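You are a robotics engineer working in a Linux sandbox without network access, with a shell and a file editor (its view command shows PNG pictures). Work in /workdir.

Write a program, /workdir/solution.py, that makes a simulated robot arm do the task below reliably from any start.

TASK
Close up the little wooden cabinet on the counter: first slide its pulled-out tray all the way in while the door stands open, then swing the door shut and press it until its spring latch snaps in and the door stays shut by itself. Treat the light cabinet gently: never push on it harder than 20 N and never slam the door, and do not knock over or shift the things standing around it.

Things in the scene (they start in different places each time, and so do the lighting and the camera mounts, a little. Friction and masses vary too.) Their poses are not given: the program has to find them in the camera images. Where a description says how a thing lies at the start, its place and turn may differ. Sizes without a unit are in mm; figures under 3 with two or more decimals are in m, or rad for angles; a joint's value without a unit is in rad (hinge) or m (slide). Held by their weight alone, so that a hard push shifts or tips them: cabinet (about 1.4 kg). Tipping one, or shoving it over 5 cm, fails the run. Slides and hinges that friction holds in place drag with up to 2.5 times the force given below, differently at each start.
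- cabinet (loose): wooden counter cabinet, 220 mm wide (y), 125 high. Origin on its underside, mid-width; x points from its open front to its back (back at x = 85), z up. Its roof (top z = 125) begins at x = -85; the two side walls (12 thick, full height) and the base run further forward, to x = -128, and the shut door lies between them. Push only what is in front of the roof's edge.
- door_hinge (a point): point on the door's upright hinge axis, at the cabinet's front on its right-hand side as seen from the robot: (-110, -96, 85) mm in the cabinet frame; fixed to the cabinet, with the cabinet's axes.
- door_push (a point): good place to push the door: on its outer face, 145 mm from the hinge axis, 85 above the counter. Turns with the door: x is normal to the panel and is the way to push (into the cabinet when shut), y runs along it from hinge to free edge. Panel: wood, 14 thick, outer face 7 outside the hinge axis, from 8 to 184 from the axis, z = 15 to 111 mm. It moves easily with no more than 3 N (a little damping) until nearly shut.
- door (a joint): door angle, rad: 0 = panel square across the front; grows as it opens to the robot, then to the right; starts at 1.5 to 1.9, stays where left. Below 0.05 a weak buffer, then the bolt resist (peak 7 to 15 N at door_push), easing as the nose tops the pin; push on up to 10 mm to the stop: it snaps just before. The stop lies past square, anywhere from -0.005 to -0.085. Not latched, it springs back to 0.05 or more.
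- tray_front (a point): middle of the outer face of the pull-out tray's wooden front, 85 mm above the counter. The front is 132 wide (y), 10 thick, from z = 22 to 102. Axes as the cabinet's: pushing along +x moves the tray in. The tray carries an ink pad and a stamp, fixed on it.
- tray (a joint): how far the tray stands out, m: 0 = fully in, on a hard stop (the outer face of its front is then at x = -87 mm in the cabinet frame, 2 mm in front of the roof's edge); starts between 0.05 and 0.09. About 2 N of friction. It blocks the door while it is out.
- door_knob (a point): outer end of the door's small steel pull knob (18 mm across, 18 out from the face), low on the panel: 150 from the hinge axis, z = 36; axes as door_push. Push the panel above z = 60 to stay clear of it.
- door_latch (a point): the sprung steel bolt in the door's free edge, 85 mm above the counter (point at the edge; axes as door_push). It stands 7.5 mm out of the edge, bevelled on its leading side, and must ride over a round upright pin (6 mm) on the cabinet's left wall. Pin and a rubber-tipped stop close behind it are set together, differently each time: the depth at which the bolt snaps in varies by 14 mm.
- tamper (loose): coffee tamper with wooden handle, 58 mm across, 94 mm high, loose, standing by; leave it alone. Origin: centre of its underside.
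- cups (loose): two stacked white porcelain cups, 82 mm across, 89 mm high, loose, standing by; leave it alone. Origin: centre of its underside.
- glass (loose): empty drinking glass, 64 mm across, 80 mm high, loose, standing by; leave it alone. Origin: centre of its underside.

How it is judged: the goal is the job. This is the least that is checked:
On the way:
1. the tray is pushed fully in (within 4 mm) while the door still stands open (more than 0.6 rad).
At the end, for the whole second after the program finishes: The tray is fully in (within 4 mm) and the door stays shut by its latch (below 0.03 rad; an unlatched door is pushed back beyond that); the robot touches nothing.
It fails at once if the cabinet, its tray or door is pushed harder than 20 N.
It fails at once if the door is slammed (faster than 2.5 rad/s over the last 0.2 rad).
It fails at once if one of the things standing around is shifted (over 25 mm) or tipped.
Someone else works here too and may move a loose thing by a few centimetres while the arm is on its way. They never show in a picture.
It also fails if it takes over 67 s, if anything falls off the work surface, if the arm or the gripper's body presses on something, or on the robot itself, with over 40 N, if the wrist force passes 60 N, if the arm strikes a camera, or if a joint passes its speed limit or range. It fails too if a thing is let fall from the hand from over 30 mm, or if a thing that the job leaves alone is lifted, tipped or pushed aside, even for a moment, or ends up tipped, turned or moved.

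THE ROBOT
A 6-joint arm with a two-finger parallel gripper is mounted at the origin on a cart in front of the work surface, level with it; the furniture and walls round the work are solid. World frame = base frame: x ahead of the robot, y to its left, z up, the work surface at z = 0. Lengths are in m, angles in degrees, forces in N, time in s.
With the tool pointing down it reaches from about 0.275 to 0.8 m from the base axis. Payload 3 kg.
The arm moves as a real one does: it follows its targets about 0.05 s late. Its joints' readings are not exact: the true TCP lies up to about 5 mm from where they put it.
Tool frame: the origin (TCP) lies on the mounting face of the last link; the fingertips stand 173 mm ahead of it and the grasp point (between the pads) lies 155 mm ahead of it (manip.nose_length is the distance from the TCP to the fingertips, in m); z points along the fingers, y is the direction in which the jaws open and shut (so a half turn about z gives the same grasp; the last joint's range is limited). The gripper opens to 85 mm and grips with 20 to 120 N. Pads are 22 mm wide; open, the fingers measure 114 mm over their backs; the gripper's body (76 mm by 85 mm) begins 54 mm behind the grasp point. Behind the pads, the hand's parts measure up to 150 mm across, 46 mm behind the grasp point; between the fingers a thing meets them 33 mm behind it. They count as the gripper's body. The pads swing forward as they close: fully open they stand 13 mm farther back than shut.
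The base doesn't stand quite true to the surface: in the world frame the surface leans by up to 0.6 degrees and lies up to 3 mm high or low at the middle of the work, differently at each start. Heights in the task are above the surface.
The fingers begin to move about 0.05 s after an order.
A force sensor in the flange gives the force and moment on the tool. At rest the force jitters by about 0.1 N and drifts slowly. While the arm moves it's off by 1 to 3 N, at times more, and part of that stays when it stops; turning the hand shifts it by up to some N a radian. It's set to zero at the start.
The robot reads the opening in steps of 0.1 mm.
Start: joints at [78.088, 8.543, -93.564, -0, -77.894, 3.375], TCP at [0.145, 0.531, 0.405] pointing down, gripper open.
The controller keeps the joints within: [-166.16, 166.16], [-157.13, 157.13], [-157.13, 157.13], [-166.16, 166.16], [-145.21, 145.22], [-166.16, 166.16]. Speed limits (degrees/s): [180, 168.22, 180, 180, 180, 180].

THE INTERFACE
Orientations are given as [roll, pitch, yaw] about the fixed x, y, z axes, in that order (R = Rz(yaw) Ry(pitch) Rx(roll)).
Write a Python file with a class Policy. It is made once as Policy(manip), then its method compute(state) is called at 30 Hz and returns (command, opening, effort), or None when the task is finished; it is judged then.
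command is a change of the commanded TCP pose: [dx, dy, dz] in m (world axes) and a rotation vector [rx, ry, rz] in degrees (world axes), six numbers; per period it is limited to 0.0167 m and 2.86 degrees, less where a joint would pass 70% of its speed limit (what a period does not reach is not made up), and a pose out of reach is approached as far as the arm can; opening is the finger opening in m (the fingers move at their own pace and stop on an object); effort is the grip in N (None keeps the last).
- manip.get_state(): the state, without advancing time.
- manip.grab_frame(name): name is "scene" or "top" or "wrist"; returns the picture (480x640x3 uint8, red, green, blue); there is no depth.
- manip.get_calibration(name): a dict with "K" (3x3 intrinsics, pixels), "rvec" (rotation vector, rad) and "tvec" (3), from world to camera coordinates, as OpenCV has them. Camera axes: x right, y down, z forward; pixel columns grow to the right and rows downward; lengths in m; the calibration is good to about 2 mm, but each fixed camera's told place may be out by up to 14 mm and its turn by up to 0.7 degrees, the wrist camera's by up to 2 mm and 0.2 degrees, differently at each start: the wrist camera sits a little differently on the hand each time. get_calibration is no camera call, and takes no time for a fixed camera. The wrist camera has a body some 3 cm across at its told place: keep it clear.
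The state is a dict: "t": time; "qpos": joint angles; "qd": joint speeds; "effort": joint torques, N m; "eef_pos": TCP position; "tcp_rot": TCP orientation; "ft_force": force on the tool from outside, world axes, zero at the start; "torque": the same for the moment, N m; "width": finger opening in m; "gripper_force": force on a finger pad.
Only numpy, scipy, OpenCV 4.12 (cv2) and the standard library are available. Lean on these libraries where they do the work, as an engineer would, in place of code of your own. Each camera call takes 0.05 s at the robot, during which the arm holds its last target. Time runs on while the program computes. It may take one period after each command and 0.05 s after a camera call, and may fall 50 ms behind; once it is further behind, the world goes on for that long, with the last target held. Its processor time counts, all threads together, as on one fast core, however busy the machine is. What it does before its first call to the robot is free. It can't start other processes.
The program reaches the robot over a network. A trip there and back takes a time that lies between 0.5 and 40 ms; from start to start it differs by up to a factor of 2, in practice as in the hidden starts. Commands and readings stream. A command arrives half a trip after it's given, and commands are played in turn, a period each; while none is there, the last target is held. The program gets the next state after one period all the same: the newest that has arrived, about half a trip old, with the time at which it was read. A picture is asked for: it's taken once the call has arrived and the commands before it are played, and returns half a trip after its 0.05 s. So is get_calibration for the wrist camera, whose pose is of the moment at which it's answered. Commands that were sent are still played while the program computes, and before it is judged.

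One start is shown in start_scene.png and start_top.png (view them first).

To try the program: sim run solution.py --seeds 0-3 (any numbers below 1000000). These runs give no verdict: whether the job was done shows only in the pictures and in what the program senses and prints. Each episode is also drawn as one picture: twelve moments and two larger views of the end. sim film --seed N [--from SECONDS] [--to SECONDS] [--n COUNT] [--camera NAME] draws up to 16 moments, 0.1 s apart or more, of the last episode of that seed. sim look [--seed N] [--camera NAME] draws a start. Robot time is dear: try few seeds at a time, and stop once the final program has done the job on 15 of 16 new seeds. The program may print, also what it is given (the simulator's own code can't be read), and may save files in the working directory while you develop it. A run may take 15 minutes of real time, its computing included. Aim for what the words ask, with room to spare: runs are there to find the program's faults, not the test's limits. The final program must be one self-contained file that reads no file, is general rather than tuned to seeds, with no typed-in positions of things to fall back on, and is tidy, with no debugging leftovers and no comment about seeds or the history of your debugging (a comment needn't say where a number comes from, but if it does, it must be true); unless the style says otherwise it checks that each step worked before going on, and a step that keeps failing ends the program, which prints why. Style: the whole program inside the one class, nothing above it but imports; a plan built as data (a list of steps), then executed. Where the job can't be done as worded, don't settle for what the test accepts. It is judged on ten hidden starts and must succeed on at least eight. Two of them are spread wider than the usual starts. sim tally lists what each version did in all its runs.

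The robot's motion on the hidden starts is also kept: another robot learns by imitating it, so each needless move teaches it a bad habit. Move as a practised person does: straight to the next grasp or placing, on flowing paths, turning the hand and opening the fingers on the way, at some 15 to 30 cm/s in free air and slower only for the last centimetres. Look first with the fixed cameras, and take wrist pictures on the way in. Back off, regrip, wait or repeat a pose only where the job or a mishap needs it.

View /workdir/start_scene.png

View /workdir/start_top.png

```bash
cd /workdir; ls -la; sim --help; sim run --help; sim look --help; sim film --help; nproc; python3 -c "import cv2,scipy,numpy;print(cv2.__version__,scipy.__version__,numpy.__version__)"; pip list 2>/dev/null
```

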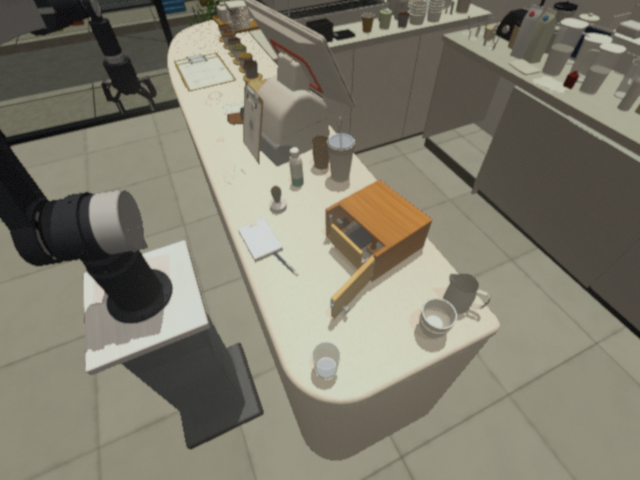

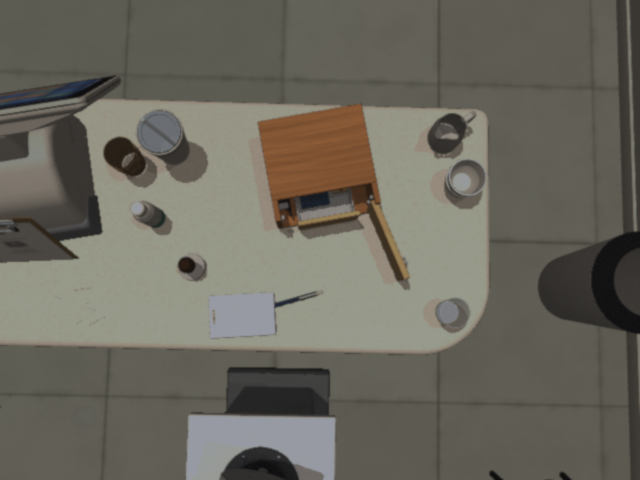

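```text
total 688
drwxr-xr-x  3 agent agent   4096 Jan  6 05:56 .
drwxr-xr-x 23 root  root    4096 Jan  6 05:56 ..
drwxr-xr-x  2 agent agent   4096 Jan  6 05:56 pics
-rw-r--r--  1 agent agent 393412 Jan  1  1970 start_scene.png
-rw-r--r--  1 agent agent 291567 Jan  1  1970 start_top.png
usage: sim [-h] {run,look,film,tally} ...

positional arguments:
  {run,look,film,tally}

options:
  -h, --help            show this help message and exit
usage: sim run [-h] [--seeds SEEDS] [--film] program

positional arguments:
  program

options:
  -h, --help     show this help message and exit
  --seeds SEEDS
  --film
usage: sim look [-h] [--seed SEED] [--camera CAMERA]

options:
  -h, --help       show this help message and exit
  --seed SEED
  --camera CAMERA
usage: sim film [-h] [--seed SEED] [--from START] [--to STOP] [--n N]
                [--camera CAMERA]

options:
  -h, --help       show this help message and exit
  --seed SEED
  --from START
  --to STOP
  --n N
  --camera CAMERA
4
4.12.0 1.16.1 2.3.5
```

```bash
cd /workdir; for s in 0 1 2 3 4 5 6 7; do sim look --seed $s --camera top; sim look --seed $s --camera scene; done; sim look --seed 0 --camera wrist; ls pics; sim tally
```

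```text
picture: /workdir/pics/look_1.png
picture: /workdir/pics/look_2.png
picture: /workdir/pics/look_3.png
picture: /workdir/pics/look_4.png
picture: /workdir/pics/look_5.png
picture: /workdir/pics/look_6.png
picture: /workdir/pics/look_7.png
picture: /workdir/pics/look_8.png
picture: /workdir/pics/look_9.png
picture: /workdir/pics/look_10.png
picture: /workdir/pics/look_11.png
picture: /workdir/pics/look_12.png
picture: /workdir/pics/look_13.png
picture: /workdir/pics/look_14.png
picture: /workdir/pics/look_15.png
picture: /workdir/pics/look_16.png
picture: /workdir/pics/look_17.png
look_1.png
look_10.png
look_11.png
look_12.png
look_13.png
look_14.png
look_15.png
look_16.png
look_17.png
look_2.png
look_3.png
look_4.png
look_5.png
look_6.png
look_7.png
look_8.png
look_9.png
no runs yet
```

```bash
cd /workdir; python3 -c "
import cv2,numpy as np
for n,o in(('top',1),('scene',2)):
    im=[cv2.imread(f'pics/look_{o+2*i}.png') for i in range(8)]
    print(im[0].shape)
    cv2.imwrite(f'm_{n}.png',np.vstack([np.hstack(im[0:3]),np.hstack(im[3:6]),np.hstack(im[6:8]+[cv2.imread('pics/look_17.png')])]))
"
```

View /workdir/m_top.png

View /workdir/m_scene.png

```text
(480, 640, 3)
(480, 640, 3)
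```

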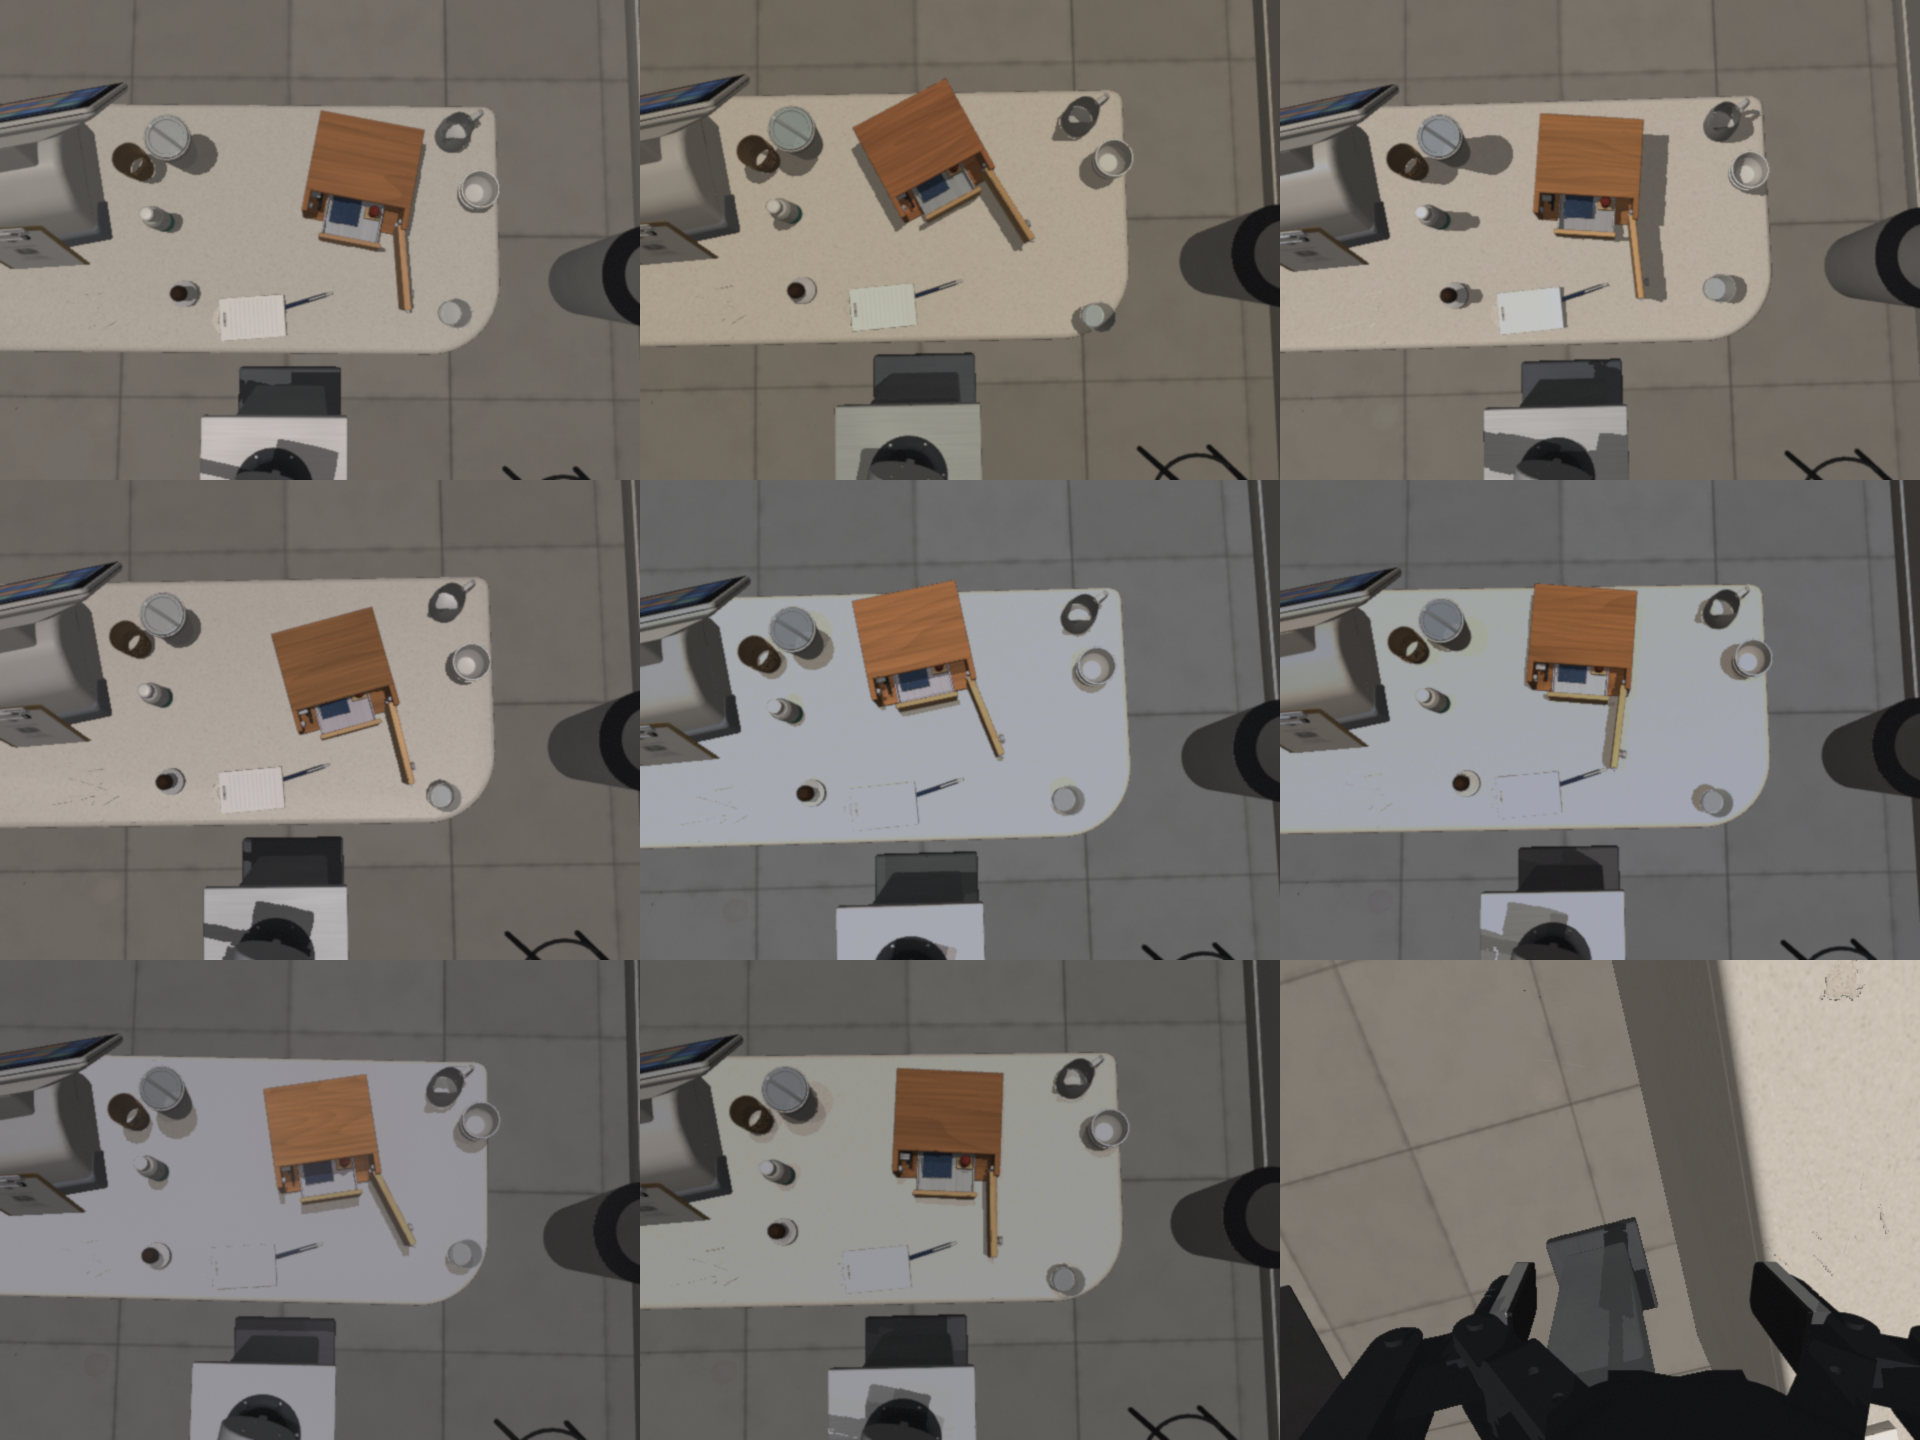

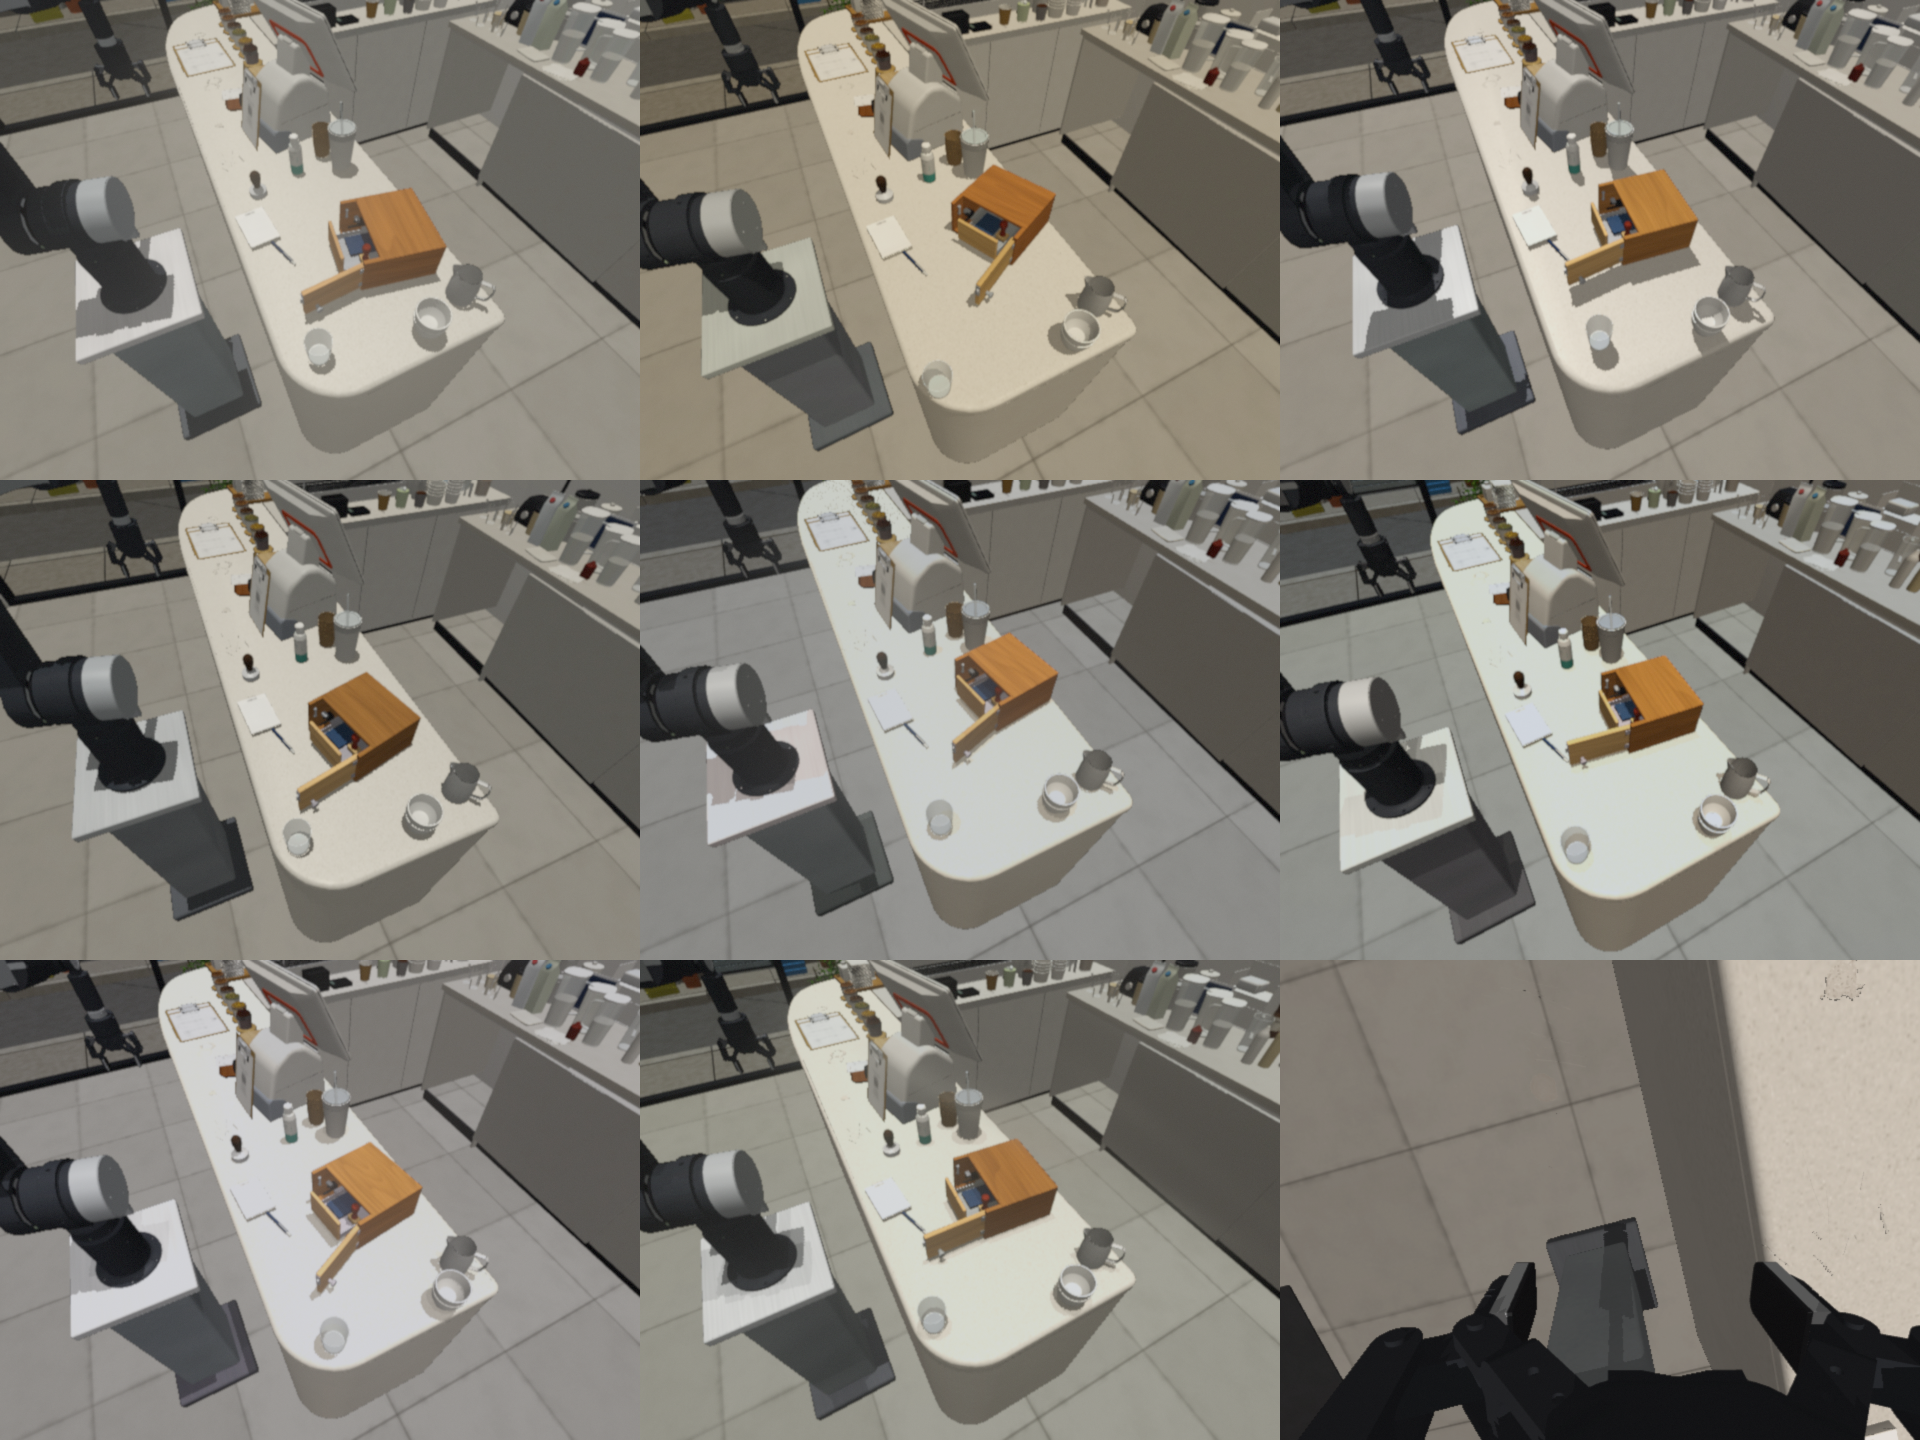

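```bash
cd /workdir; mkdir -p dev; cat > dev/probe0.py <<'E'
import numpy as np, pickle
class Policy:
    def __init__(s,m):
        s.m=m; s.n=0
    def compute(s,st):
        s.n+=1
        if s.n==1:
            print(st, s.m.nose_length)
            d={'st':st}
            for c in('top','scene','wrist'):
                d[c]=(s.m.grab_frame(c),s.m.get_calibration(c)); print(c,d[c][1],s.m.get_state()['t'])
            pickle.dump(d,open('/workdir/dev/p0.pkl','wb'))
        return None
E
sim run dev/probe0.py --seeds 0; python3 -c "
import pickle,cv2,numpy as np
np.set_printoptions(precision=4,suppress=True)
from scipy.spatial.transform import Rotation as Ro
d=pickle.load(open('dev/p0.pkl','rb'))
for c in('top','scene','wrist'):
    k=d[c][1];R=cv2.Rodrigues(np.array(k['rvec']))[0];p=-R.T@np.array(k['tvec']);print(c,p,R.T)
Rt=Ro.from_euler('xyz',d['st']['tcp_rot'],degrees=True).as_matrix()
print(Rt);print(Rt.T@(p-d['st']['eef_pos']),Rt.T@R.T)
cv2.imwrite('dev/t.png',np.hstack([d['top'][0],d['wrist'][0]])[:,:,::-1])
"
```

```text
seed 0: ran (1.48 s)
  peaks (forces smoothed over 0.04 s; joint_speed as a share of its limit): {'wrist_N': 0.04, 'joint_speed': 0.0}
  printed:
    {'t': 0.0, 'qpos': array([ 7.80883103e+01,  8.57185719e+00, -9.35949802e+01,  4.68132790e-03,
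           -7.78936446e+01,  3.37443049e+00]), 'qd': array([ 0.07022873, -0.04130847, -0.12730487, -0.0742283 , -0.1371146 ,
            0.00245489]), 'effort': array([-3.80496579e-03, -2.53730457e+01,  2.53596269e+01, -7.12744798e-01,
            1.03336095e-03,  3.82896698e-03]), 'eef_pos': array([0.14496438, 0.53048653, 0.40415097]), 'tcp_rot': array([-1.79998992e+02,  6.06465869e-02,  7.47128962e+01]), 'ft_force': array([0., 0., 0.]), 'torque': array([-6.09818517e-05, -8.58034136e-04,  5.19033772e-04]), 'gripper_force': 0.0, 'width': 0.08539799999999999} 0.1734
    top {'K': array([[623.1731704 ,   0.        , 316.65244615],
           [  0.        , 623.1731704 , 240.59456953],
           [  0.        ,   0.        ,   1.        ]]), 'rvec': array([ 2.16787994, -2.17488778,  0.09709666]), 'tvec': array([-0.08805402,  0.54060561,  1.34929885])} 0.0583
    scene {'K': array([[349.64614341,   0.        , 321.36335665],
           [  0.        , 349.64614341, 237.11872765],
           [  0.        ,   0.        ,   1.        ]]), 'rvec': array([ 2.39404579, -0.53527448,  0.15333858]), 'tvec': array([-0.50384218,  0.14146246,  0.96391861])} 0.1167
    wrist {'K': array([[360.05510105,   0.        , 321.64269254],
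           [  0.        , 360.05510105, 241.5941451 ],
           [  0.        ,   0.        ,   1.        ]]), 'rvec': array([-2.84264632,  0.38151959,  0.05240934]), 'tvec': array([0.01476834, 0.49453124, 0.52710784])} 0.1833
1 run
top [ 0.4118 -0.0955  1.3935] [[-0.003  -0.9956  0.0935]
 [-1.      0.0034  0.0041]
 [-0.0044 -0.0935 -0.9956]]
scene [ 0.2691 -0.6816  0.8161] [[ 0.9089 -0.3372  0.2454]
 [-0.416  -0.6911  0.5911]
 [-0.0297 -0.6393 -0.7684]]
wrist [0.1489 0.6013 0.3728] [[ 0.9646 -0.2538 -0.0714]
 [-0.2636 -0.9283 -0.2624]
 [ 0.0003  0.2719 -0.9623]]
[[ 0.2637  0.9646 -0.0003]
 [ 0.9646 -0.2637 -0.001 ]
 [-0.0011 -0.     -1.    ]]
[ 0.0693 -0.0149  0.0313] [[ 0.     -0.9626 -0.2709]
 [ 1.     -0.0001  0.0003]
 [-0.0003 -0.2709  0.9626]]
```

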